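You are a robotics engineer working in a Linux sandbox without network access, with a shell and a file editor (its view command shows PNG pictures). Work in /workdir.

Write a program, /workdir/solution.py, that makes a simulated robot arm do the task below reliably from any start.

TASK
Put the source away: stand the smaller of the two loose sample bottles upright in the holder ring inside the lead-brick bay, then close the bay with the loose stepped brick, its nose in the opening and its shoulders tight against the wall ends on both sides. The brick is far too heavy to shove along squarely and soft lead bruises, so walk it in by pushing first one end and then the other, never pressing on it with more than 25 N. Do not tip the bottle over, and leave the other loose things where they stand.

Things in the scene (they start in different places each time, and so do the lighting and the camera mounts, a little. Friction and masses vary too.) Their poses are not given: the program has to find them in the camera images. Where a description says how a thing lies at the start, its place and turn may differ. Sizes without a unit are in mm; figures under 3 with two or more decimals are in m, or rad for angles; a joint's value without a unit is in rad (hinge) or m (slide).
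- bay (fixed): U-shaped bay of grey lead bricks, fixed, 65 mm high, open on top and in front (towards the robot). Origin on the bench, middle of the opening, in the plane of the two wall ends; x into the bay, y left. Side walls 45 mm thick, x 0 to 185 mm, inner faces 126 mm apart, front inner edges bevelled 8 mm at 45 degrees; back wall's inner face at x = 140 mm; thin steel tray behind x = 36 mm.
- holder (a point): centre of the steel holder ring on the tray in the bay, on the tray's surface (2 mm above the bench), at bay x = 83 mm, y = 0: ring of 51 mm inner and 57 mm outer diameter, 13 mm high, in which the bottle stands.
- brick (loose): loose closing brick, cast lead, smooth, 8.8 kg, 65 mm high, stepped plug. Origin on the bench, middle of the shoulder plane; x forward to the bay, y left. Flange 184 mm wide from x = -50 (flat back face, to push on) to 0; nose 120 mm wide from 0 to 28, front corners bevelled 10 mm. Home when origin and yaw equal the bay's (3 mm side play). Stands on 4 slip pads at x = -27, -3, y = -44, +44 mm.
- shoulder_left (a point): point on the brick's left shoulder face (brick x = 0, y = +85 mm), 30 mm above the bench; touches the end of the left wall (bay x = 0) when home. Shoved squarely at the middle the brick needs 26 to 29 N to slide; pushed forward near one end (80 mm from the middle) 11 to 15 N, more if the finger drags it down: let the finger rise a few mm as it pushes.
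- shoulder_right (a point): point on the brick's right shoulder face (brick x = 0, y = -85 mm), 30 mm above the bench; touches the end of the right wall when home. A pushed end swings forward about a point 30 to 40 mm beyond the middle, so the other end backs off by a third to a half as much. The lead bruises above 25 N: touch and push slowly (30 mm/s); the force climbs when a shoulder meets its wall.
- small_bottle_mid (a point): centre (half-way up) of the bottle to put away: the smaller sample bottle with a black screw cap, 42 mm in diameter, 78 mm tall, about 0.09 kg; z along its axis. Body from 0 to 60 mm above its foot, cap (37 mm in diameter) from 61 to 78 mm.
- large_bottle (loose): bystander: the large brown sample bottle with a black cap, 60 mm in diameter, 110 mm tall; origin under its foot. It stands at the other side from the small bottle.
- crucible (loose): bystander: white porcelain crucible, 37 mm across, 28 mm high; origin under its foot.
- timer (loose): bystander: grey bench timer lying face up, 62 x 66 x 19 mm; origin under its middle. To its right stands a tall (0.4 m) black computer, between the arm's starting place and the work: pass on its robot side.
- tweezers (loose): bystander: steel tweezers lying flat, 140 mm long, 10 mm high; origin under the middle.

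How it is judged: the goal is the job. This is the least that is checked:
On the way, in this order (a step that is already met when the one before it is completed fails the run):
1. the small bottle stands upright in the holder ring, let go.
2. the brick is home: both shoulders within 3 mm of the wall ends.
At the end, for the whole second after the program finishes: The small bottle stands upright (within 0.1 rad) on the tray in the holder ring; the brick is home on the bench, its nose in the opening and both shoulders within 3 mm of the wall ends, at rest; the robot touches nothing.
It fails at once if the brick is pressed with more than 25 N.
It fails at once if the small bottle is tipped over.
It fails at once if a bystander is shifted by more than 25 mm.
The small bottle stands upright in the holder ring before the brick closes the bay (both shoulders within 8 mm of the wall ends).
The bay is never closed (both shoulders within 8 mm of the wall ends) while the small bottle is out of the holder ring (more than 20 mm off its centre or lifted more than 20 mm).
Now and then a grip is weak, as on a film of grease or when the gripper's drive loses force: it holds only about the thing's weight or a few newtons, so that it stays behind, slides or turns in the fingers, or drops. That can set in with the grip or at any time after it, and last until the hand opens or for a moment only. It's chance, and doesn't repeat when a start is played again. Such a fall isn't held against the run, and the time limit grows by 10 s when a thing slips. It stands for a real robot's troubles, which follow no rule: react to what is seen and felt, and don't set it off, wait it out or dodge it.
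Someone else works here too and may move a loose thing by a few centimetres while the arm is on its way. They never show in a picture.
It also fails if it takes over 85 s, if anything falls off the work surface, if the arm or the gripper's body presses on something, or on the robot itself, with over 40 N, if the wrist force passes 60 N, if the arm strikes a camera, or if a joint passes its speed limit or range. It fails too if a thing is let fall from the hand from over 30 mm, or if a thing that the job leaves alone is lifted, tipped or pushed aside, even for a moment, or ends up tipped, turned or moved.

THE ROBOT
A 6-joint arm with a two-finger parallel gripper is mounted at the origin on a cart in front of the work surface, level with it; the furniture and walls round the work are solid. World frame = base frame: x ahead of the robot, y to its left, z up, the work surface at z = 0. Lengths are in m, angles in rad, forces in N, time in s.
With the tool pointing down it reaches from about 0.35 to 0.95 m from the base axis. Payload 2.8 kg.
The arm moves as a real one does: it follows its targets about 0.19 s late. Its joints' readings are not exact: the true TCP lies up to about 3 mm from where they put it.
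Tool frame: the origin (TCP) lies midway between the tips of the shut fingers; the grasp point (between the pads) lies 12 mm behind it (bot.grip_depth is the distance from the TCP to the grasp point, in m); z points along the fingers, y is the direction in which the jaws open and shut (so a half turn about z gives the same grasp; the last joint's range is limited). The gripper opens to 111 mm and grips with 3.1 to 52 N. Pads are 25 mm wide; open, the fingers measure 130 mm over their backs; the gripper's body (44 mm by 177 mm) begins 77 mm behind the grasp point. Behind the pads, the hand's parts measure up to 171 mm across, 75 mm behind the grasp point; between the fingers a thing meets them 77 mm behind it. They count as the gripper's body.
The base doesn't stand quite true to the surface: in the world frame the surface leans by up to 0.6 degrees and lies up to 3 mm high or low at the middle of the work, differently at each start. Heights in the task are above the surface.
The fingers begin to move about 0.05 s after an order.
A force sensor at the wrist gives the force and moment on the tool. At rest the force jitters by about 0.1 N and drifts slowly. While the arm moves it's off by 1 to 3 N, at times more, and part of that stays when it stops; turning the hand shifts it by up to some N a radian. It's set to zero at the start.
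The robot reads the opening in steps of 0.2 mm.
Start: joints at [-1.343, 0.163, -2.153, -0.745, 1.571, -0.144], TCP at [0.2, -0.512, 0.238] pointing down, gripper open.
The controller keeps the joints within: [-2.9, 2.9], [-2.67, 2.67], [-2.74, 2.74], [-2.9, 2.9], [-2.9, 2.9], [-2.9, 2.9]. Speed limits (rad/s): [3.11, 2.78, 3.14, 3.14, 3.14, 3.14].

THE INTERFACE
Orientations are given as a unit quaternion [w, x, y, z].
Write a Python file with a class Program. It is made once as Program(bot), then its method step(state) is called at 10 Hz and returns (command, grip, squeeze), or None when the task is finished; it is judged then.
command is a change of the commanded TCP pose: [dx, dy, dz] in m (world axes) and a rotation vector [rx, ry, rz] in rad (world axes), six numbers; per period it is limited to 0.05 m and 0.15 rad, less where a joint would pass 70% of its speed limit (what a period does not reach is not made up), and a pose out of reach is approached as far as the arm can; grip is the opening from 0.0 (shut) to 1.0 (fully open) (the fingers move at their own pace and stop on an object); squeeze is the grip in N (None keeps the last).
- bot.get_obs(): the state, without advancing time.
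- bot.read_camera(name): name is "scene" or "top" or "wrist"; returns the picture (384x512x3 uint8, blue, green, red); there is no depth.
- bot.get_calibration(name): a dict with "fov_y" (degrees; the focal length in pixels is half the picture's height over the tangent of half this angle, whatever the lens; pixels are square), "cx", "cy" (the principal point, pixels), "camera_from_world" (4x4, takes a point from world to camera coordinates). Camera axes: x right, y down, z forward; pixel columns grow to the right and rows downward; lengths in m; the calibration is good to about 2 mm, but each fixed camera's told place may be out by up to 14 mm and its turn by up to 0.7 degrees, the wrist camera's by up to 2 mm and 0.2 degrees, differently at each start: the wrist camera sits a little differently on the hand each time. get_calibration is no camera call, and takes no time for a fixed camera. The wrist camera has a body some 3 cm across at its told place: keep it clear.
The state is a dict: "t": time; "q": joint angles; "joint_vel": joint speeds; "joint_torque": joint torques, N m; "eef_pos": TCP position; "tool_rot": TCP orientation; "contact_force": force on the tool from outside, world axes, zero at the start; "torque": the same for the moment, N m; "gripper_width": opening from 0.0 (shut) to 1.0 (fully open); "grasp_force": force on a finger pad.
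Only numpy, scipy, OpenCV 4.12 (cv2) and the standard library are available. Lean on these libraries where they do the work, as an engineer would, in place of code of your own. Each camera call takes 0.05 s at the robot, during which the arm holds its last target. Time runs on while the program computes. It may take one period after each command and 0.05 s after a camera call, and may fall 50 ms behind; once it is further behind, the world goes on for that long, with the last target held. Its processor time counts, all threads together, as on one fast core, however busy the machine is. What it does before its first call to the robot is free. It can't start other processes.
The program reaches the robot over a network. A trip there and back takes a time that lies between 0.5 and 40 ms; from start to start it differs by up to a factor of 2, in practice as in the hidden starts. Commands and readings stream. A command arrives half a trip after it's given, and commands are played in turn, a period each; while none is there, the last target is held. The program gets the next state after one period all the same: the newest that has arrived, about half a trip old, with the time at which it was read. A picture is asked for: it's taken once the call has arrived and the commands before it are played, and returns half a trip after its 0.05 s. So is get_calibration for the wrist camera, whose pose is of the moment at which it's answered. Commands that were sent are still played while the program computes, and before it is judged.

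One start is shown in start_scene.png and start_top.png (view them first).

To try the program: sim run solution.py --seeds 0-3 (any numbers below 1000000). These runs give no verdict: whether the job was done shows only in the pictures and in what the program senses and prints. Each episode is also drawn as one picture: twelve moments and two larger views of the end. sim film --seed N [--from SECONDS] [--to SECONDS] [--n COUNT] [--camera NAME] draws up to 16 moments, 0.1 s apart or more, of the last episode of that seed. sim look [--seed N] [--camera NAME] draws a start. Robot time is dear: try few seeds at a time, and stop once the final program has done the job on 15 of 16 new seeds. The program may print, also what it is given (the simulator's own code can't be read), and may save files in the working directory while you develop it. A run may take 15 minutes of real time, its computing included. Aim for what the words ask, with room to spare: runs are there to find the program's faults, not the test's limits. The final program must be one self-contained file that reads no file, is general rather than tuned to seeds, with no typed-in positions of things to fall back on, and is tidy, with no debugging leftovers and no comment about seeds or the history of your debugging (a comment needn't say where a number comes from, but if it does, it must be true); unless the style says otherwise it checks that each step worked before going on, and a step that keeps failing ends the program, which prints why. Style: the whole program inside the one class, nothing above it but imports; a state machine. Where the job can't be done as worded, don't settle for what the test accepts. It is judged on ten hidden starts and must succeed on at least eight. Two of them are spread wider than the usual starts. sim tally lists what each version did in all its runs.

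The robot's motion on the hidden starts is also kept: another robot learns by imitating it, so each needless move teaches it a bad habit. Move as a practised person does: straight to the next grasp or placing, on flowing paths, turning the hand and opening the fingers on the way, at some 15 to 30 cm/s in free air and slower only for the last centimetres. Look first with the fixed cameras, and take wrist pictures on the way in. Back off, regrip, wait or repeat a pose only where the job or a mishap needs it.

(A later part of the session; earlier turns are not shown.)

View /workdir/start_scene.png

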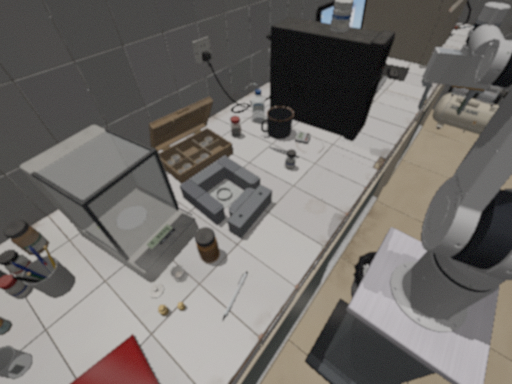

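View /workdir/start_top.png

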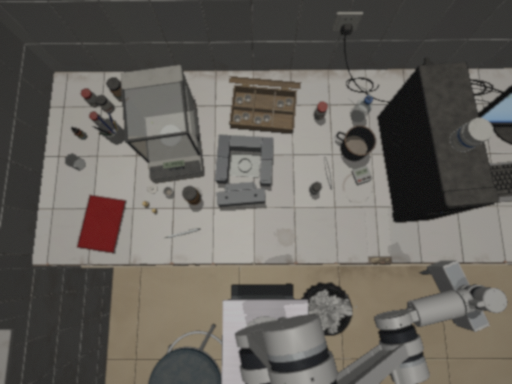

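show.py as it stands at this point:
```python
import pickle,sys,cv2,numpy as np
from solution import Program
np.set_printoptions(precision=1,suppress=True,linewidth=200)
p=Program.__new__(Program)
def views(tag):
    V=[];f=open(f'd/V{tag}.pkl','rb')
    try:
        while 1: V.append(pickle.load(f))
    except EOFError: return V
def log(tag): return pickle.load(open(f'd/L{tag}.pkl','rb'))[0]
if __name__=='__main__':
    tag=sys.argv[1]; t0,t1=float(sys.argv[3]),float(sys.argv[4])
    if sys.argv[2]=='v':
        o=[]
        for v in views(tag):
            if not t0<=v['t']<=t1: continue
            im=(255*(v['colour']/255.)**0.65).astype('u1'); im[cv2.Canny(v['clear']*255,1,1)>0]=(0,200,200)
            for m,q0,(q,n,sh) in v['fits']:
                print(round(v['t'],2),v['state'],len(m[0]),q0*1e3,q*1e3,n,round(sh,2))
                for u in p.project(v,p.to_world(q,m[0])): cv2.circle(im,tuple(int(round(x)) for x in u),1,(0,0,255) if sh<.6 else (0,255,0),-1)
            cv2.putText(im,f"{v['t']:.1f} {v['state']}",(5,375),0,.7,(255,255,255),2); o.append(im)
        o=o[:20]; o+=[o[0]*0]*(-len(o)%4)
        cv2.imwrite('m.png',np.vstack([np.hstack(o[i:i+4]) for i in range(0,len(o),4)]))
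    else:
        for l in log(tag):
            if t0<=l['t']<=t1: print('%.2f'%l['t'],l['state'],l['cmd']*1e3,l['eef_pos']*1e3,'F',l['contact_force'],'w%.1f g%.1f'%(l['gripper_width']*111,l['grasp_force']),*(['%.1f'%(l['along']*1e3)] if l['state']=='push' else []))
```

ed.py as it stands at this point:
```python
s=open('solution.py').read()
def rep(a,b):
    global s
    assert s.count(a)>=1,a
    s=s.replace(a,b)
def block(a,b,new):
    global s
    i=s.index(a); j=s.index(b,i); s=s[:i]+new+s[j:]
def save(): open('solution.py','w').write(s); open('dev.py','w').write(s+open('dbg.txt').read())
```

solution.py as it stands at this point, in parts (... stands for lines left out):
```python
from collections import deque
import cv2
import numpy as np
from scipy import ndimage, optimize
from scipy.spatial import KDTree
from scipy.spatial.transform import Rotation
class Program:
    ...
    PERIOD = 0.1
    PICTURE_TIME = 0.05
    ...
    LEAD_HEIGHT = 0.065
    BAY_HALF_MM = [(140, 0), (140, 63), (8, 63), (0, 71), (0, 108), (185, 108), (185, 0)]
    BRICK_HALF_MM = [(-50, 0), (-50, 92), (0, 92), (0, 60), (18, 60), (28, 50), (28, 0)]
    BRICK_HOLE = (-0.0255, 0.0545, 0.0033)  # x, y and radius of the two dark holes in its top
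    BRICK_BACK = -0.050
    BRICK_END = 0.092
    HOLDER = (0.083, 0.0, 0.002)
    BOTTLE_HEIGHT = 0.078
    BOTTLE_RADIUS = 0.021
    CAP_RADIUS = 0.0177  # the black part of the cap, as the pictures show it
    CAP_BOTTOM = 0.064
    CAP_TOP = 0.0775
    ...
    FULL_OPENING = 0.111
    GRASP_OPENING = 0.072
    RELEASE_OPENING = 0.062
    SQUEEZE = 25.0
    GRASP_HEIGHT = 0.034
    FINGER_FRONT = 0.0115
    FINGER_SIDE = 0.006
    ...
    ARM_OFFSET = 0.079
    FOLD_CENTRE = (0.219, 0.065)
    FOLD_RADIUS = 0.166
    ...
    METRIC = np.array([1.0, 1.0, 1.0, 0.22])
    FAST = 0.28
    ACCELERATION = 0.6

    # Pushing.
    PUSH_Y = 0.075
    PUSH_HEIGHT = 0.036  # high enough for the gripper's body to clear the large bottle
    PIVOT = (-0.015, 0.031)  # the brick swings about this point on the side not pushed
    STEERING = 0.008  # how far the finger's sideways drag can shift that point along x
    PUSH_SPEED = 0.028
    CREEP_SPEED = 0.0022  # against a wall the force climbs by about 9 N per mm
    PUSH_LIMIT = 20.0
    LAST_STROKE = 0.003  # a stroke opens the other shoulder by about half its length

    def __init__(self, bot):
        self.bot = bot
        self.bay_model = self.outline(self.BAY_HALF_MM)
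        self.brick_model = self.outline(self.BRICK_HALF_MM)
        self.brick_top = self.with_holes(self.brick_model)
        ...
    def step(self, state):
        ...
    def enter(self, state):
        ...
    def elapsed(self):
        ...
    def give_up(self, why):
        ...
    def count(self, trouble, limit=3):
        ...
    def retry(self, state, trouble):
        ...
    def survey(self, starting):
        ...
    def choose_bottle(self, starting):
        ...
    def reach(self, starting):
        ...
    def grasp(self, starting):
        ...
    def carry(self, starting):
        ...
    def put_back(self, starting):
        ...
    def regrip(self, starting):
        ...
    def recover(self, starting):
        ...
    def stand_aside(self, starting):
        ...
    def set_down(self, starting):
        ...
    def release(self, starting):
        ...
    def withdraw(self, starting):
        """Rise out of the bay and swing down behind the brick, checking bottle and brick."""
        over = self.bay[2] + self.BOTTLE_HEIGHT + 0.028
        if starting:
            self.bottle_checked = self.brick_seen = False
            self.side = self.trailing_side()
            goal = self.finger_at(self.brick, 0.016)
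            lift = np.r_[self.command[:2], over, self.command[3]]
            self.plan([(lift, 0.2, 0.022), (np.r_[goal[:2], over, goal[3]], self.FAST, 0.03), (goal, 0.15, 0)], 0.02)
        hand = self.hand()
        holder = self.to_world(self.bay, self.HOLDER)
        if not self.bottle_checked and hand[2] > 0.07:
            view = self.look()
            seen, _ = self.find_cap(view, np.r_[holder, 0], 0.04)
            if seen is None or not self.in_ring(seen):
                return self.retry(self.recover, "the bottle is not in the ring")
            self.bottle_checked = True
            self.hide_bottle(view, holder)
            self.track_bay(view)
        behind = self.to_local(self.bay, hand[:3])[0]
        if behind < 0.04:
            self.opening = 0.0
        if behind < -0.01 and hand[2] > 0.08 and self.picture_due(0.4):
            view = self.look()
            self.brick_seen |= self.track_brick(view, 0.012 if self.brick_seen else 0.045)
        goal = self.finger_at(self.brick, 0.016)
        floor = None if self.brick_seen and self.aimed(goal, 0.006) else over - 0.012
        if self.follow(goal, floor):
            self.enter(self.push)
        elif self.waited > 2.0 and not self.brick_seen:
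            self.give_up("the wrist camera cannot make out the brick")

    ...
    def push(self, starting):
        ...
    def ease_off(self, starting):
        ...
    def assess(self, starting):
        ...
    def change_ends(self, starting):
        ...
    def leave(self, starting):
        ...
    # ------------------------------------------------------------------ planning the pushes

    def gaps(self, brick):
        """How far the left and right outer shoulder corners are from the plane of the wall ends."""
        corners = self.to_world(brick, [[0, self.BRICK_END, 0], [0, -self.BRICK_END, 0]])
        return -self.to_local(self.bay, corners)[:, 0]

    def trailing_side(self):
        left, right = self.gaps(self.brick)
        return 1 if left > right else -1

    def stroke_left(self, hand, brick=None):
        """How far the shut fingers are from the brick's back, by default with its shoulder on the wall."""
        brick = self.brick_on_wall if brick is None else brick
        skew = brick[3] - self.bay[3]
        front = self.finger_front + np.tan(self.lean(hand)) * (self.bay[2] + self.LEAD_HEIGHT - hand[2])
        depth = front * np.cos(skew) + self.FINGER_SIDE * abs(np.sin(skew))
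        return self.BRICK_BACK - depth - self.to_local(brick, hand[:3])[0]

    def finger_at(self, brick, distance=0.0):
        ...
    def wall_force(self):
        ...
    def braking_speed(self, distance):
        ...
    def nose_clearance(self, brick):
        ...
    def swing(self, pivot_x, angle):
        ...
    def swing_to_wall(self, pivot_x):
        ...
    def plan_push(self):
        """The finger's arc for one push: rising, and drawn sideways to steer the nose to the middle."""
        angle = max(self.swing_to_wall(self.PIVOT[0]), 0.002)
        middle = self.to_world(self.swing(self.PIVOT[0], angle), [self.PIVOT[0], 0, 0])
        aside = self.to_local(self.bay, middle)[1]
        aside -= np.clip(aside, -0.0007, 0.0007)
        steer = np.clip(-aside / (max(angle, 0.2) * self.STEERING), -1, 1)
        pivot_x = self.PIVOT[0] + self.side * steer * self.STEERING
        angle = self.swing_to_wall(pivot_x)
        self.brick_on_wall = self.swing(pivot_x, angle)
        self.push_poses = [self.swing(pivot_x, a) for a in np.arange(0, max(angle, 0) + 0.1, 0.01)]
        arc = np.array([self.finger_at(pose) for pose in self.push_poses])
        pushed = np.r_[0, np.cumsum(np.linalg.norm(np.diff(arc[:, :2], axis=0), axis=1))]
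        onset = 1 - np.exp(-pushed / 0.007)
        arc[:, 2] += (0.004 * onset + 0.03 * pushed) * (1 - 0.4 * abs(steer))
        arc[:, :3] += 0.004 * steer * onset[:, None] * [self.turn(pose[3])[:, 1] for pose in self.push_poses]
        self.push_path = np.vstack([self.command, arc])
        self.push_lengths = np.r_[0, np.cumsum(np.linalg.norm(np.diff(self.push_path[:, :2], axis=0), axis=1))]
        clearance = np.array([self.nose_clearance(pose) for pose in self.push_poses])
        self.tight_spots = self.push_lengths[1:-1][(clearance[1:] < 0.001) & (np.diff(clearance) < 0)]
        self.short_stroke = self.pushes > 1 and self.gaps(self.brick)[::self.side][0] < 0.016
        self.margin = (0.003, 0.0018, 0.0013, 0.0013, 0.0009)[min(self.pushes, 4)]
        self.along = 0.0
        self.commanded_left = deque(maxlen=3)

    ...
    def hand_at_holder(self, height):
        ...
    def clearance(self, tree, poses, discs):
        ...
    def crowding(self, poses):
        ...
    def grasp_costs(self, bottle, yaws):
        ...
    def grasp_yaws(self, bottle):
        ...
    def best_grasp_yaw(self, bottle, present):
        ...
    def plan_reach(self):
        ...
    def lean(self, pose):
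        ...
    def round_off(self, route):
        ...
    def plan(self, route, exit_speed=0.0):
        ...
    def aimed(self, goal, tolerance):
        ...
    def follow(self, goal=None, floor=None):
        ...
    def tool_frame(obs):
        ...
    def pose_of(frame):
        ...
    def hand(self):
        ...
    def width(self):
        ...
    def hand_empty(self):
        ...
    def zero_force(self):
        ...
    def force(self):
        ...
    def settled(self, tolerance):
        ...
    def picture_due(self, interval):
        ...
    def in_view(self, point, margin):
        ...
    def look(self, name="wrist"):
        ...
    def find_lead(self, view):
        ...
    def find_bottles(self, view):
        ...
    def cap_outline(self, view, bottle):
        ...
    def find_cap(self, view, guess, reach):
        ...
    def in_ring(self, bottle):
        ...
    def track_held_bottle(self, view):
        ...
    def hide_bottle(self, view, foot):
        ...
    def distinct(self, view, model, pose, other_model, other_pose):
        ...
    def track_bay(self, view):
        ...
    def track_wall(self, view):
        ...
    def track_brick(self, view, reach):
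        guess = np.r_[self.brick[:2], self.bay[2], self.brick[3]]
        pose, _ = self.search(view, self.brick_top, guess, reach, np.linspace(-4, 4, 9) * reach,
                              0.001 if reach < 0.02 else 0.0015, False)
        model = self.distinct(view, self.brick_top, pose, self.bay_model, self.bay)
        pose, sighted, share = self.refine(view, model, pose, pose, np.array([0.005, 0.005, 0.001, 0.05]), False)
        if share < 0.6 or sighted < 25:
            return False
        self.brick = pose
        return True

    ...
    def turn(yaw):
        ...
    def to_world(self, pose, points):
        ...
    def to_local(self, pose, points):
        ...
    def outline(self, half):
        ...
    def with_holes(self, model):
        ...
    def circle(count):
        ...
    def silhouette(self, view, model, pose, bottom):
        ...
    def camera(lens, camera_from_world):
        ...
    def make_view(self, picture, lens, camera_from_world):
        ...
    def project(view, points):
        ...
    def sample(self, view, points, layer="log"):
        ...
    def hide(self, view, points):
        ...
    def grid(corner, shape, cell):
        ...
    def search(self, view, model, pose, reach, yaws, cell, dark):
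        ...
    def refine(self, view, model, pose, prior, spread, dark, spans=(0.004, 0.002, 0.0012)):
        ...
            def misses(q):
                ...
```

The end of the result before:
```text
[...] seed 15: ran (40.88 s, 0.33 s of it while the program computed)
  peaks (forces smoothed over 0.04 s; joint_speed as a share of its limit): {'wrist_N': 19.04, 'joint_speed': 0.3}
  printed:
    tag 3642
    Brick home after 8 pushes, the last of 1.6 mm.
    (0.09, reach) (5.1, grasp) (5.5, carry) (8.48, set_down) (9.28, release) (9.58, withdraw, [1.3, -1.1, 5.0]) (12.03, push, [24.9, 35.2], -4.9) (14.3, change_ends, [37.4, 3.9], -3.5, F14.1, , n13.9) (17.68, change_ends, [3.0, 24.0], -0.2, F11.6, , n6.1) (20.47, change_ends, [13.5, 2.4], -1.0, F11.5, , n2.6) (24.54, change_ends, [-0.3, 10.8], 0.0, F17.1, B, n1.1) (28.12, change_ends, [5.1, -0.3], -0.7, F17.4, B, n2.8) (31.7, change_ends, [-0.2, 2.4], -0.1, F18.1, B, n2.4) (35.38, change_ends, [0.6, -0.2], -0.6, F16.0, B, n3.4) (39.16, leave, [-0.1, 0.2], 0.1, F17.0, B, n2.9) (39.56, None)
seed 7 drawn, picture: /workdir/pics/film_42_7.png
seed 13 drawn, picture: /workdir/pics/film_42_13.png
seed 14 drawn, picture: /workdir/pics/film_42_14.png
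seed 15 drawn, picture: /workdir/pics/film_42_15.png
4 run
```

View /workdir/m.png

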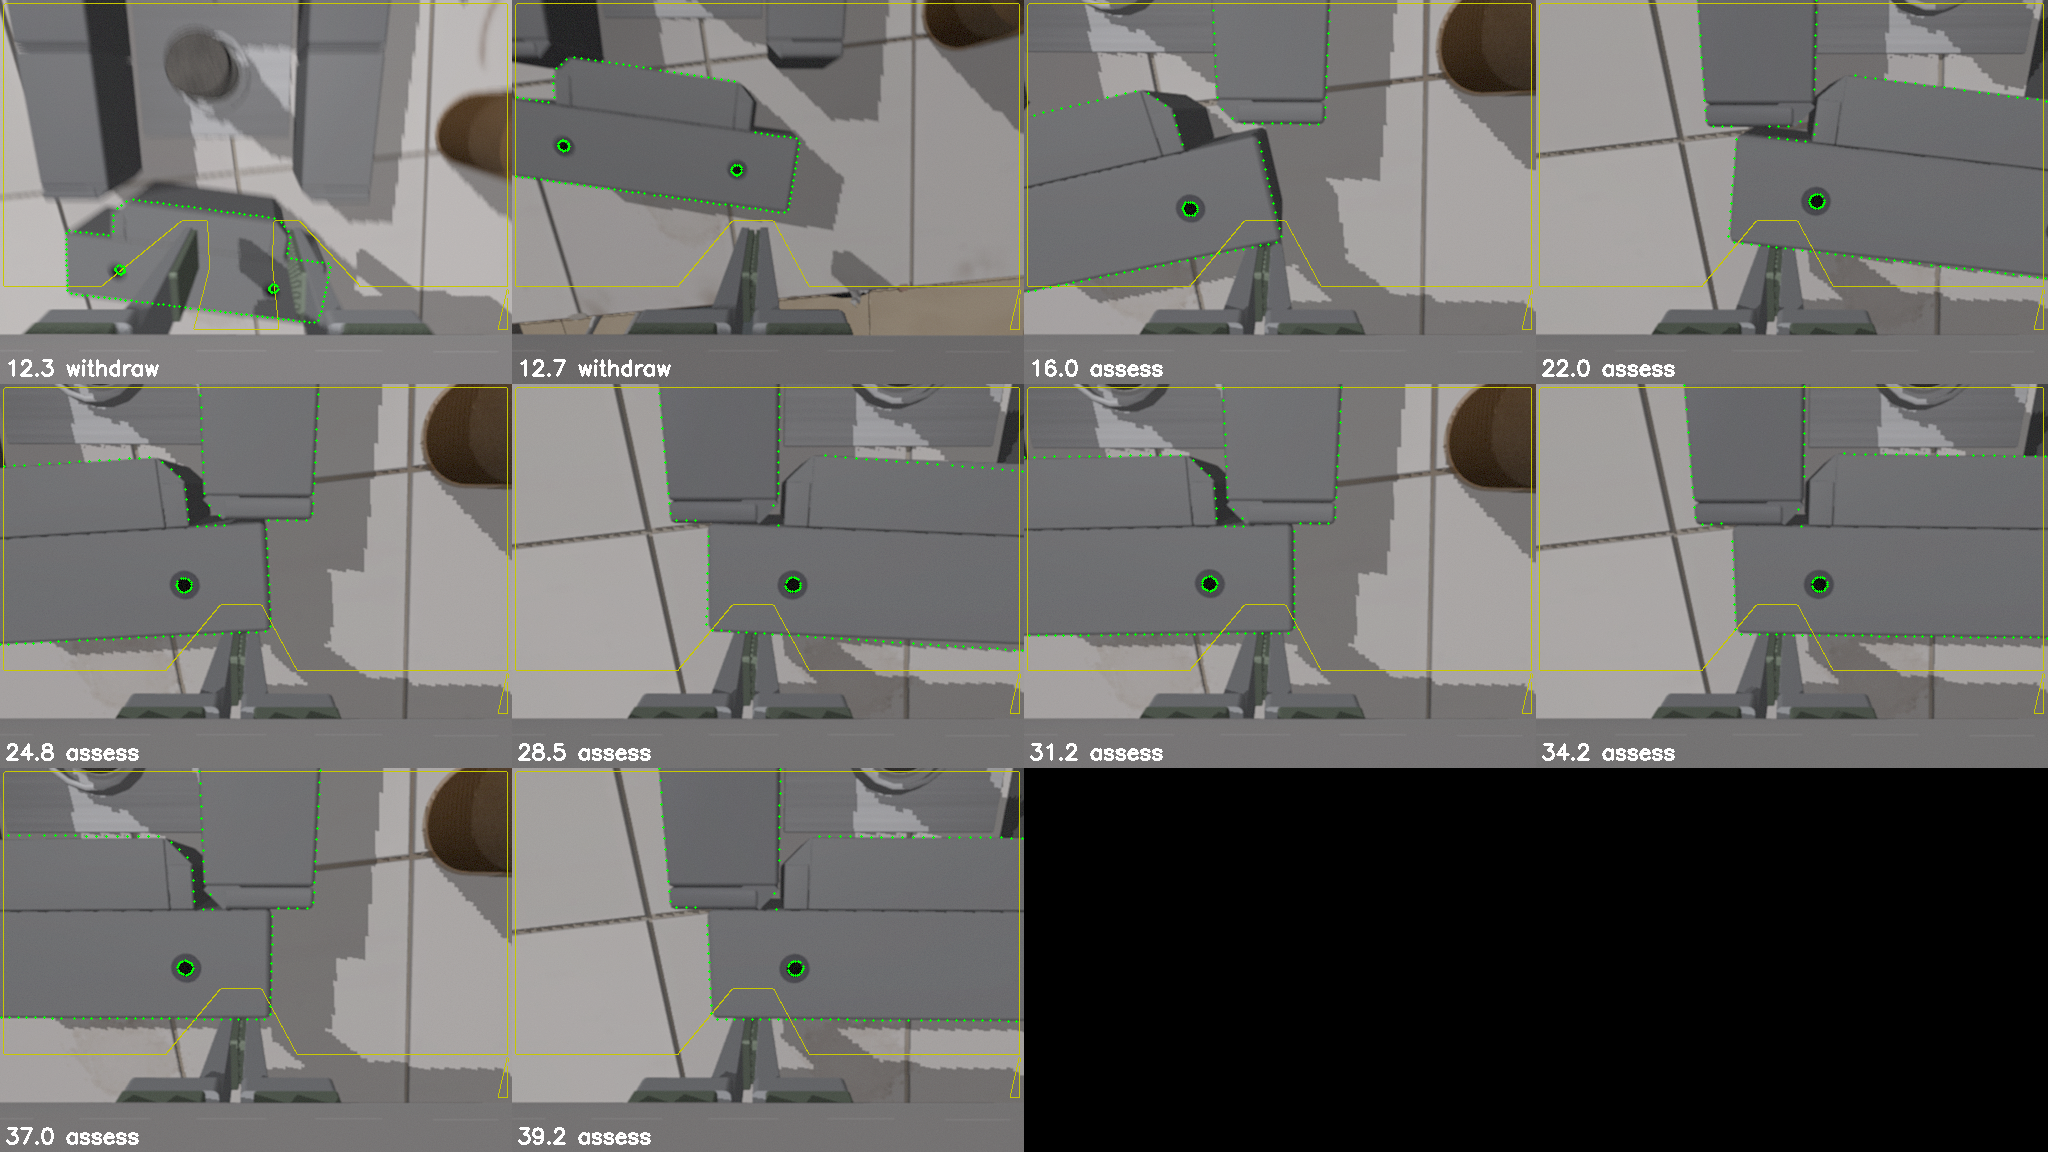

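```bash
cd /workdir; python3 - <<'E'
from show import *
for tag,t0,t1 in(('5070',12,33),('3642',12,18)):
  for i,l in enumerate(log(tag)):
    if t0<l['t']<t1 and l['state']=='push' and i%3==0:
        b=l['bay'];R=p.turn(b[3]); print('%.1f'%l['t'],int(l['side']),p.to_local(b,l['cmd'][:3])*1e3,p.to_local(b,l['eef_pos'])*1e3,'F on brick',-(l['contact_force']-l['force_zero'])@R,'q3 %.2f'%l['q'][2], 'ff %.1f'%(l['finger_front']*1e3))
E
```

```text
12.2 -1 [-120.8  -53.7   36. ] [-132.3  -52.    34.5] F on brick [ 0.4 -0.4  0.2] q3 -2.72 ff 11.5
12.5 -1 [-112.5  -55.2   36. ] [-121.   -54.2   36.8] F on brick [-0.2  0.3 -0.1] q3 -2.72 ff 11.5
12.8 -1 [-106.8  -61.    37.5] [-113.7  -55.9   36.2] F on brick [ 1.5 -1.1 -0.2] q3 -2.72 ff 11.5
13.1 -1 [-100.2  -66.2   38.3] [-109.9  -60.3   36.8] F on brick [ 7.7 -3.   0.8] q3 -2.72 ff 11.5
13.4 -1 [-92.9 -70.3  38.7] [-106.6  -64.9   37.1] F on brick [ 8.4 -3.8  0.1] q3 -2.72 ff 11.5
13.7 -1 [-85.4 -74.   38.9] [-99.6 -69.1  37.2] F on brick [ 7.7 -3.   0.9] q3 -2.71 ff 11.5
14.0 -1 [-77.6 -77.3  39.1] [-91.3 -73.4  38.2] F on brick [ 9.4 -0.9  3.4] q3 -2.69 ff 11.5
14.3 -1 [-69.9 -79.9  39.2] [-83.1 -76.8  38. ] F on brick [11.3  0.3 -3.9] q3 -2.67 ff 11.5
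14.6 -1 [-64.8 -81.3  39.3] [-76.7 -79.1  36.1] F on brick [ 9.4 -0.3 -1.8] q3 -2.65 ff 11.5
14.9 -1 [-63.2 -81.7  39.3] [-71.7 -80.4  36.1] F on brick [ 9.9 -1.5 -0.5] q3 -2.64 ff 11.5
16.5 1 [-102.3   71.4   36. ] [-113.9   63.5   37.1] F on brick [ 0.7 -1.   0.8] q3 -2.69 ff 12.3
16.8 1 [-94.1  72.9  37.8] [-103.9   69.5   34.4] F on brick [-0.2  0.1  0.2] q3 -2.65 ff 12.3
17.1 1 [-86.2  75.8  38.5] [-97.5  71.8  35.9] F on brick [10.2  0.1  4.1] q3 -2.63 ff 12.3
17.4 1 [-79.1  78.4  38.8] [-89.7  74.6  36.3] F on brick [ 9.6 -0.5  4.3] q3 -2.61 ff 12.3
17.7 1 [-75.8  79.6  38.9] [-82.7  77.2  36.7] F on brick [9.3 0.3 4.4] q3 -2.59 ff 12.3
18.0 1 [-75.2  79.8  38.9] [-79.5  78.3  36.7] F on brick [10.8  0.9  3.2] q3 -2.58 ff 12.3
18.3 1 [-74.6  80.   38.9] [-78.7  78.6  36.7] F on brick [11.2  0.9  2.3] q3 -2.58 ff 12.3
18.6 1 [-73.9  80.2  38.9] [-78.1  78.8  36.7] F on brick [11.4  0.8  2.6] q3 -2.58 ff 12.3
18.9 1 [-73.3  80.4  38.9] [-77.5  79.   36.7] F on brick [11.2  0.6  2.7] q3 -2.57 ff 12.3
19.2 1 [-72.7  80.6  39. ] [-76.9  79.3  36.7] F on brick [11.2  0.6  2.9] q3 -2.57 ff 12.3
19.5 1 [-72.   80.8  39. ] [-76.3  79.5  36.7] F on brick [11.4  0.5  2.8] q3 -2.57 ff 12.3
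19.8 1 [-71.4  81.   39. ] [-75.7  79.6  36.6] F on brick [11.2  0.3  2.8] q3 -2.57 ff 12.3
20.1 1 [-70.8  81.2  39. ] [-75.1  79.8  36.7] F on brick [11.2  0.3  3. ] q3 -2.57 ff 12.3
20.4 1 [-70.2  81.4  39. ] [-74.4  80.1  36.7] F on brick [10.9  0.1  3.2] q3 -2.56 ff 12.3
20.7 1 [-69.5  81.6  39. ] [-74.   80.2  36.6] F on brick [12.5  0.8  1.9] q3 -2.56 ff 12.3
21.0 1 [-68.9  81.7  39. ] [-73.7  80.3  36.5] F on brick [14.9  1.8  0. ] q3 -2.56 ff 12.3
21.3 1 [-68.2  81.9  39.1] [-73.4  80.4  36.4] F on brick [17.5  2.7 -2. ] q3 -2.56 ff 12.3
23.2 -1 [-82.6 -65.7  36.5] [-93.4 -62.1  36.7] F on brick [-0.7  0.2 -0.4] q3 -2.70 ff 12.4
23.5 -1 [-76.2 -71.1  37.9] [-83.6 -65.9  37.1] F on brick [ 9.  -2.1 -3.4] q3 -2.68 ff 12.4
23.8 -1 [-69.  -75.4  38.5] [-79.4 -70.7  35.2] F on brick [ 7.4 -3.   1. ] q3 -2.66 ff 12.4
24.1 -1 [-63.7 -77.8  38.7] [-72.7 -75.   35.7] F on brick [ 8.4 -2.6  2.1] q3 -2.64 ff 12.4
24.4 -1 [-61.7 -78.7  38.8] [-67.5 -77.6  35.8] F on brick [ 8.4 -2.4  1.6] q3 -2.63 ff 12.4
25.9 1 [-82.   76.6  36. ] [-94.9  69.4  33.5] F on brick [ 0.5 -0.9 -0. ] q3 -2.63 ff 12.3
26.2 1 [-79.9  76.7  36. ] [-82.5  75.2  36.6] F on brick [-0.3 -1.   0.4] q3 -2.60 ff 12.3
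26.5 1 [-79.2  76.7  36.3] [-80.9  75.9  36.1] F on brick [ 6.5  1.1 -3.2] q3 -2.59 ff 12.3
26.8 1 [-78.6  76.6  36.5] [-80.8  75.9  36.1] F on brick [10.5  1.4 -5.3] q3 -2.59 ff 12.3
27.1 1 [-77.9  76.6  36.7] [-80.5  76.   36.1] F on brick [10.4  0.9 -4.5] q3 -2.59 ff 12.3
27.4 1 [-77.3  76.6  36.9] [-80.1  76.2  36.2] F on brick [10.8  0.1 -3.4] q3 -2.59 ff 12.3
27.7 1 [-76.6  76.6  37. ] [-79.8  76.3  36.2] F on brick [12.  -0.4 -3.2] q3 -2.59 ff 12.3
28.0 1 [-76.   76.7  37.2] [-79.4  76.5  36.2] F on brick [12.9 -0.4 -2.7] q3 -2.58 ff 12.3
28.3 1 [-75.3  76.7  37.3] [-79.1  76.6  36.2] F on brick [13.8  0.2 -2.4] q3 -2.58 ff 12.3
28.6 1 [-74.6  76.8  37.4] [-78.7  76.7  36.2] F on brick [15.2 -0.6 -2.6] q3 -2.58 ff 12.3
28.9 1 [-74.   76.9  37.6] [-78.2  76.8  36.2] F on brick [15.3 -0.4 -2.2] q3 -2.58 ff 12.3
29.2 1 [-73.3  77.   37.7] [-77.8  76.8  36.2] F on brick [15.7 -0.6 -1.3] q3 -2.58 ff 12.3
29.5 1 [-72.7  77.1  37.8] [-77.2  76.9  36.2] F on brick [15.8  0.  -0.2] q3 -2.58 ff 12.3
29.8 1 [-72.   77.2  37.8] [-76.7  77.   36.2] F on brick [15.9  0.1  0.3] q3 -2.57 ff 12.3
30.1 1 [-71.4  77.4  37.9] [-76.2  77.1  36.2] F on brick [15.9  0.8  0.5] q3 -2.57 ff 12.3
30.4 1 [-70.7  77.5  38. ] [-75.6  77.2  36.2] F on brick [15.8  0.8  0.9] q3 -2.57 ff 12.3
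30.7 1 [-70.1  77.6  38.1] [-75.1  77.3  36.2] F on brick [16.3  1.5  1. ] q3 -2.57 ff 12.3
31.0 1 [-69.5  77.8  38.1] [-74.5  77.4  36.2] F on brick [16.3  1.7  1.3] q3 -2.57 ff 12.3
31.3 1 [-68.8  78.   38.2] [-73.9  77.5  36.2] F on brick [16.2  2.2  1.8] q3 -2.57 ff 12.3
31.6 1 [-68.2  78.2  38.2] [-73.4  77.6  36.2] F on brick [16.5  3.   1.8] q3 -2.56 ff 12.3
31.9 1 [-67.6  78.3  38.3] [-72.8  77.7  36.2] F on brick [18.2  3.4  0.5] q3 -2.56 ff 12.3
12.2 -1 [-104.3  -76.7   36. ] [-114.7  -75.8   35.1] F on brick [-0.   0.5  0.6] q3 -2.71 ff 11.5
12.5 -1 [-96.  -77.1  36.1] [-105.5  -78.8   37.7] F on brick [-0.4  0.8  0.7] q3 -2.69 ff 11.5
12.8 -1 [-87.6 -77.4  37.9] [-96.7 -78.8  36.8] F on brick [ 9.1  0.7 -2.6] q3 -2.67 ff 11.5
13.1 -1 [-79.4 -79.3  38.5] [-91.3 -78.3  34.8] F on brick [11.9  4.1  3. ] q3 -2.65 ff 11.5
13.4 -1 [-71.4 -81.1  38.8] [-83.6 -79.9  35. ] F on brick [11.   2.5  5.4] q3 -2.63 ff 11.5
13.7 -1 [-66.3 -81.9  39. ] [-75.7 -81.6  35.2] F on brick [10.1  1.8  6.2] q3 -2.61 ff 11.5
15.6 1 [-96.3  63.2  36.6] [-104.8   58.4   37.3] F on brick [ 1.  -0.2 -0.9] q3 -2.68 ff 13.4
15.9 1 [-90.6  69.4  37.9] [-98.6  61.9  34.8] F on brick [ 9.2  5.  -0.9] q3 -2.66 ff 13.4
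16.2 1 [-83.8  74.2  38.5] [-93.3  67.7  36.2] F on brick [9.  4.  2.7] q3 -2.64 ff 13.4
16.5 1 [-76.5  78.3  38.8] [-86.6  72.7  36.8] F on brick [9.8 3.4 2.3] q3 -2.62 ff 13.4
16.8 1 [-69.3  81.8  39. ] [-79.3  76.7  37. ] F on brick [9.6 4.1 1. ] q3 -2.60 ff 13.4
17.1 1 [-64.9  83.6  39.1] [-72.5  80.2  37.1] F on brick [10.1  3.2  1. ] q3 -2.58 ff 13.4
```

```bash
cd /workdir; cat > t6.py <<'E'
from show import *
import itertools
p.bay=np.zeros(4)
def aside(b): return p.to_world(b,[-.015,0,0])[1]
def run(g,e,th,first,stop,lim,delta=.004):
    b=np.array([-g,0,0,th]); b[1]=e-aside(b); p.brick=b
    l,r=p.gaps(b); side=1 if l>r else -1
    if first and abs(e)>lim and p.gaps(b)[::int(np.sign(e))][0]>first: side=int(np.sign(e))
    worst=0
    for n in range(12):
        e=aside(p.brick); p.side=side
        limit=stop is not None and side*e<0 and abs(e)>lim
        while p.gaps(p.brick)[::side][0]>(.003 if n<2 else .002 if n<3 else 0):
            if limit and -side*p.brick[3]>stop: break
            p.side=side; e=aside(p.brick)
            p.brick=p.swing(-.015-side*np.clip(e/.002,-1,1)*delta,.01)
            for s in(side,-side):
                p.side=s;c=p.nose_clearance(p.brick)
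                if c<0:
                    p.brick[1]+=s*c
                    if s==side: worst+=-c
            p.side=side
        if max(p.gaps(p.brick))<.0015: break
        side=-side
    return worst*1e3,n+1
for first,stop,lim in((0,None,.005),(.012,None,.005),(0,0,.006),(.012,0,.006),(.012,.08,.006),(.012,0,.008),(.012,-.05,.007)):
    print(first,stop,lim,end=': ')
    for e in(.006,.008,.01,.012,.015):
        R=np.array([run(g,e,th,first,stop,lim) for g in(.028,.035) for th in(-.18,-.08,.03,.12)])
        print(' e%d jam %.1f/%.1f n%.1f |'%(e*1e3,R[:,0].mean(),R[:,0].max(),R[:,1].mean()),end='')
    print()
E
python3 t6.py
```

```text
0 None 0.005:  e6 jam 0.3/0.8 n6.2 | e8 jam 1.6/2.6 n6.2 | e10 jam 3.3/4.4 n6.2 | e12 jam 5.0/6.4 n6.2 | e15 jam 7.2/9.4 n6.2 |
0.012 None 0.005:  e6 jam 0.1/0.6 n6.4 | e8 jam 1.1/2.6 n6.4 | e10 jam 2.6/4.2 n6.4 | e12 jam 4.1/6.2 n6.4 | e15 jam 6.1/8.3 n6.4 |
0 0 0.006:  e6 jam 0.3/0.8 n6.2 | e8 jam 0.6/2.3 n7.1 | e10 jam 1.0/2.0 n7.4 | e12 jam 2.2/3.1 n7.4 | e15 jam 4.8/6.1 n7.4 |
0.012 0 0.006:  e6 jam 0.3/0.8 n6.2 | e8 jam 0.6/2.3 n6.9 | e10 jam 1.3/1.9 n7.1 | e12 jam 2.1/3.5 n7.4 | e15 jam 4.5/6.1 n7.4 |
0.012 0.08 0.006:  e6 jam 0.3/0.8 n6.2 | e8 jam 0.9/2.6 n6.5 | e10 jam 1.8/3.3 n6.6 | e12 jam 3.3/4.6 n6.6 | e15 jam 5.5/7.6 n6.6 |
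0.012 0 0.008:  e6 jam 0.3/0.8 n6.2 | e8 jam 1.6/2.6 n6.2 | e10 jam 1.9/2.6 n6.9 | e12 jam 2.4/3.5 n7.1 | e15 jam 4.8/6.1 n7.1 |
0.012 -0.05 0.007:  e6 jam 0.3/0.8 n6.2 | e8 jam 1.1/2.6 n6.5 | e10 jam 1.4/1.9 n7.5 | e12 jam 2.3/3.3 n7.5 | e15 jam 3.5/5.3 n8.0 |
```

```bash
cd /workdir; python3 - <<'E'
from ed import *
rep("LAST_STROKE = 0.003  # a stroke opens the other shoulder by about half its length","LAST_STROKE = 0.0034  # a stroke opens the other shoulder by less than half its length")
rep("    PUSH_SPEED =","    OFF_CENTRE = 0.0055  # beyond this the nose is likely to meet a wall's bevel\n    PUSH_SPEED =")
block("    def trailing_side","    def stroke_left",'''    def aside(self, brick):
        """How far the middle of the brick's pads is to the left of the bay's centre line."""
        return self.to_local(self.bay, self.to_world(brick, [self.PIVOT[0], 0, 0]))[1]

    def first_side(self):
        """The end to push first (1 is left): the trailing one, or the one that lies too far out."""
        left, right = self.gaps(self.brick)
        aside = self.aside(self.brick)
        if abs(aside) > self.OFF_CENTRE and (left - right) * np.sign(aside) > -0.015:
            return 1 if aside > 0 else -1
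        return 1 if left > right else -1

''')
rep("self.trailing_side()","self.first_side()")
rep('''        middle = self.to_world(self.swing(self.PIVOT[0], angle), [self.PIVOT[0], 0, 0])
        aside = self.to_local(self.bay, middle)[1]
        aside -=''','''        aside = self.aside(self.swing(self.PIVOT[0], angle))
        # The brick walks along its own heading: while it is far off centre, never head it further out.
        to_square = self.side * (self.brick[3] - self.bay[3])
        only_square = -self.side * aside > self.OFF_CENTRE and to_square > 0.06
        aside -=''')
rep("        angle = self.swing_to_wall(pivot_x)\n","        angle = to_square if only_square else self.swing_to_wall(pivot_x)\n")
rep("self.short_stroke = self.pushes > 1 and self.gaps(self.brick)[::self.side][0] < 0.016","self.short_stroke = not only_square and self.gaps(self.brick)[::self.side][0] < 0.016")
rep("brick_on_wall","brick_goal")
rep("by default with its shoulder on the wall","by default at the end of this push")
rep('''        model = self.distinct(view, self.brick_top, pose, self.bay_model, self.bay)
        pose, sighted, share = self.refine(view, model, pose, pose, np.array([0.005, 0.005, 0.001, 0.05]), False)
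''','''        points, normals = self.distinct(view, self.brick_top, pose, self.bay_model, self.bay)
        keep = self.to_local(self.bay, self.to_world(pose, points))[:, 0] < 0.02  # well short of the tray's edge
        spread = np.array([0.005, 0.005, 0.001, 0.05])
        pose, sighted, share = self.refine(view, (points[keep], normals[keep]), pose, pose, spread, False)
''')
rep('''            self.brick_seen |= self.track_brick(view, 0.012 if self.brick_seen else 0.045)
''','''            self.brick_seen |= self.track_brick(view, 0.045)
''')
save()
E
cat > inj.txt <<'E'

Dbg = Program
class Program(Dbg):
    n=None
    def step(s,st):
        if s.n is None and s.state.__name__=='carry' and TRIGGER: s.n=0; s.w=st['gripper_width']; print('inject',st['t'],st['eef_pos'])
        act = s.n is not None and s.n<2
        if s.n is not None and s.n<4: st=dict(st,gripper_width=min(st['gripper_width'],s.w),grasp_force=25.)
        r=super().step(st)
        if s.n is not None: s.n+=1
        return (r[0],s.w+0.04,r[2]) if act and r else r
E
(cat dev.py; sed "s/TRIGGER/s.elapsed()>0.15/" inj.txt) > inj1.py; (cat dev.py; sed "s/TRIGGER/np.linalg.norm(st['eef_pos'][:2]-s.hand_at_holder(0)[:2])<0.004 and st['eef_pos'][2]<0.085/" inj.txt) > inj2.py;(cat dev.py; sed "s/TRIGGER/s.elapsed()>0.95/" inj.txt) > inj3.py
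sim run inj1.py --seeds 13 & sim run inj2.py --seeds 16 & sim run inj3.py --seeds 17; wait
```

```text
seed 17: ran (24.75 s, 0.4 s of it while the program computed)
  peaks (forces smoothed over 0.04 s; joint_speed as a share of its limit): {'wrist_N': 1.68, 'joint_speed': 0.32}
  printed:
    tag 3017
    inject 7.55 [0.53295874 0.31045787 0.12399152]
    8.1 s: the bottle slipped out
    11.9 s: the bottle was not standing near the hand
    16.1 s: no small bottle under the hand
    19.1 s: no small bottle under the hand
    23.4 s: no small bottle under the hand
    Giving up: the small bottle is not to be found
    (0.09, reach) (6.08, grasp) (6.47, carry) (8.12, recover) (9.4, stand_aside) (11.87, reach) (16.12, reach) (19.11, reach) (23.43, None)
seed 17 drawn, picture: /workdir/pics/film_45_17.png
1 run
seed 16: ran (43.07 s, 0.34 s of it while the program computed)
  peaks (forces smoothed over 0.04 s; joint_speed as a share of its limit): {'wrist_N': 42.03, 'joint_speed': 0.27}; upsets: ['small_bottle was moved 20 mm at 3.3 s']
  printed:
    tag 4226
    inject 8.1083 [0.58458135 0.01925111 0.08100754]
    Brick home after 9 pushes, the last of 2.7 mm.
    (0.07, reach) (5.01, grasp) (5.41, carry) (8.21, set_down) (8.57, release) (8.87, withdraw, [4.6, -1.0, 2.1]) (10.97, push, [42.0, 19.5], -10.0) (12.83, change_ends, [30.4, 26.0], -8.5, F10.1, , n8.6) (15.6, change_ends, [39.6, 3.9], -6.9, F12.1, , n17.3) (18.57, change_ends, [17.4, 17.7], -5.6, F11.1, , n3.5) (21.02, change_ends, [22.6, 2.6], -5.1, F11.9, , n9.6) (23.99, change_ends, [1.1, 15.0], -2.3, F11.0, , n0.5) (30.66, change_ends, [7.2, -0.0], -1.7, F17.2, B, n3.4) (34.23, change_ends, [-0.2, 5.5], -0.8, F16.8, B, n1.2) (37.68, change_ends, [0.8, -0.0], -1.2, F16.1, B, n4.1) (41.35, leave, [-0.2, 1.8], -0.7, F16.7, B, n4.0) (41.75, None)
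seed 13: ran (49.82 s, 0.32 s of it while the program computed)
  peaks (forces smoothed over 0.04 s; joint_speed as a share of its limit): {'wrist_N': 18.14, 'joint_speed': 0.28}; upsets: ['small_bottle was moved 32 mm at 3.3 s']
  printed:
    tag 5070
    inject 6.0833 [0.53473528 0.32859428 0.03666882]
    6.6 s: the bottle slipped out
    Brick home after 9 pushes, the last of 2.8 mm.
    (0.08, reach) (5.38, grasp) (5.78, carry) (6.56, recover) (7.74, reach) (9.72, grasp) (10.12, carry) (12.75, set_down) (13.65, release) (13.95, withdraw, [0.3, -0.4, 3.2]) (16.18, push, [18.5, 51.7], 9.6) (18.46, change_ends, [27.9, 35.6], 8.6, F10.6, , n10.8) (21.34, change_ends, [3.0, 46.3], 7.5, F13.7, , n20.5) (24.52, change_ends, [17.9, 18.8], 5.8, F11.5, , n3.8) (27.0, change_ends, [3.1, 25.8], 4.8, F14.2, , n10.7) (30.07, change_ends, [15.9, 1.4], 3.9, F10.4, , n-0.3) (37.16, change_ends, [-0.2, 10.6], 1.7, F18.1, B, n2.9) (40.93, change_ends, [5.2, -0.1], 1.8, F16.9, B, n0.2) (44.22, change_ends, [-0.2, 2.6], 1.0, F16.5, B, n3.6) (48.09, leave, [0.8, -0.1], 1.3, F16.4, B, n4.4) (48.49, None)
seed 16 drawn, picture: /workdir/pics/film_44_16.png
1 run
seed 13 drawn, picture: /workdir/pics/film_43_13.png
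1 run
```

```bash
cd /workdir; python3 show.py 4226 l 7.5 9.3 | cut -c1-120;  python3 show.py 4226 v 7 10; cp m.png m2.png; python3 show.py 3017 v 6 25
```

View /workdir/pics/film_45_17.png

View /workdir/m2.png

```text
7.54 carry [583.3  21.3 114.2 -43.4] [569.1  41.6 128.2] F [-1.3 -0.7 -1.3] w40.5 g25.0
7.64 carry [585.4  19.4  98.9 -42.1] [573.   37.  127.6] F [-0.2  1.1 -0.6] w40.5 g25.0
7.74 carry [585.4  19.4  85.2 -42. ] [577.4  29.8 122.4] F [ 1.5 -0.8 -1.8] w40.5 g25.0
7.84 carry [585.3  19.6  71.3 -41.1] [581.5  23.3 111.7] F [ 0.4 -1.3 -0.5] w40.5 g25.0
8.01 carry [585.3  19.6  59.  -41. ] [582.4  19.7  88.3] F [ 0.5 -0.  -2.1] w40.5 g25.0
8.11 carry [585.3  19.6  56.4 -41. ] [584.6  19.3  81. ] F [ 0.7 -0.8 -1.4] w40.5 g25.0
8.21 set_down [585.3  19.6  52.4 -41. ] [585.9  19.1  71.7] F [ 1. -1.  1.] w40.5 g25.0
8.31 set_down [585.3  19.6  48.4 -41. ] [585.3  19.2  61.5] F [-0.5 -0.1  0.1] w40.5 g25.0
8.41 set_down [585.3  19.6  44.8 -41. ] [585.3  19.2  56.2] F [-0.  -0.5  0.5] w40.5 g25.0
8.51 release [585.3  19.6  54.  -41. ] [586.7  19.1  54.1] F [-5.1  1.2 24.5] w36.3 g25.0
8.67 release [585.3  19.6  54.  -41. ] [589.   18.8  52.2] F [-2.8 -0.4 -3.2] w37.8 g0.0
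8.77 release [585.3  19.6  54.  -41. ] [587.7  18.9  50.2] F [ 0.4 -0.6 -0.2] w47.8 g0.0
8.87 withdraw [585.3  19.6  60.  -41. ] [586.1  19.1  50.1] F [ 0.9 -0.4 -0.3] w58.8 g0.0
8.97 withdraw [585.3  19.6  72.  -41. ] [586.6  19.1  53. ] F [ 0.6 -0.1 -0.1] w61.7 g0.0
9.07 withdraw [584.9  19.7  90.  -41. ] [586.5  19.1  56.1] F [ 0.7  1.2 -0.8] w61.9 g0.0
9.17 withdraw [579.   21.7 101.8 -41. ] [586.1  19.1  62.6] F [-0.1  0.4  0.1] w61.9 g0.0
9.27 withdraw [567.   25.8 106.6 -40.4] [586.   19.1  75.2] F [ 0.1 -0.9 -1.2] w61.9 g0.0
7.34 carry 48 [557.   78.9  92.6   0. ] [557.2  78.9  93.    0. ] 48 1.0
7.34 carry 201 [502.   24.5   0.  -50. ] [502.3  23.2   1.4 -42. ] 180 0.98
7.91 carry 48 [581.6  23.   76.9   0. ] [582.2  22.9  75.2   0. ] 48 0.98
7.91 carry 264 [502.3  23.2   1.4 -42. ] [502.8  23.2   0.3 -41. ] 207 0.97
8.57 set_down 48 [587.4  19.2   5.    0. ] [589.   18.9   4.4   0. ] 48 1.0
9.33 withdraw 48 [589.8  18.8   2.3   0. ] [590.1  18.6   3.6   0. ] 48 1.0
9.33 withdraw 264 [502.8  23.2   0.3 -41. ] [502.8  23.    0.7 -40.4] 182 0.98
7.15 carry 48 [522.6 351.5  61.5   0. ] [522.4 351.1  62.2   0. ] 48 1.0
8.03 carry 48 [558.9 208.2  86.4   0. ] [558.5 209.   87.2  -0. ] 48 0.38
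9.4 recover 48 [466.5 192.    0.    0. ] [465.2 193.    0.2   0. ] 48 0.42
9.4 recover 48 [528.5 184.   65.    0. ] [527.3 185.2  65.    0. ] 48 0.33
13.74 reach 48 [440. 179.   0.   0.] [441.8 177.   -0.4   0. ] 48 0.31
14.69 reach 48 [445. 203.   0.   0.] [443.5 201.9  -0.   -0. ] 48 0.29
15.17 reach 48 [445. 203.   0.   0.] [443.6 201.7   0.1   0. ] 48 0.29
15.64 reach 48 [445. 204.   0.   0.] [443.3 202.4  -0.1  -0. ] 48 0.25
16.12 reach 48 [446. 202.   0.   0.] [444.3 200.9   0.2  -0. ] 48 0.31
16.69 reach 48 [564. 233.   0.   0.] [564.9 232.3   0.    0. ] 33 0.52
17.18 reach 48 [495. 217.   0.   0.] [492.9 214.6  -0.2   0. ] 36 0.64
17.66 reach 48 [589. 237.   0.   0.] [589.6 238.   -0.    0. ] 48 0.33
18.14 reach 48 [589. 237.   0.   0.] [589.8 237.7  -0.1   0. ] 48 0.31
18.62 reach 48 [589. 237.   0.   0.] [589.8 237.7  -0.1   0. ] 48 0.31
19.11 reach 48 [590. 237.   0.   0.] [590. 238.  -0.  -0.] 48 0.33
21.68 reach 48 [ 507. -270.    0.    0.] [ 507.4 -272.    -0.2    0. ] 47 0.38
22.16 reach 48 [ 507. -271.    0.    0.] [ 507.6 -273.6    0.2   -0. ] 47 0.49
22.64 reach 48 [ 508. -272.    0.    0.] [ 507.9 -273.5    0.2   -0. ] 48 0.46
23.12 reach 48 [ 508. -272.    0.    0.] [ 508.4 -273.8    0.1   -0. ] 47 0.4
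```

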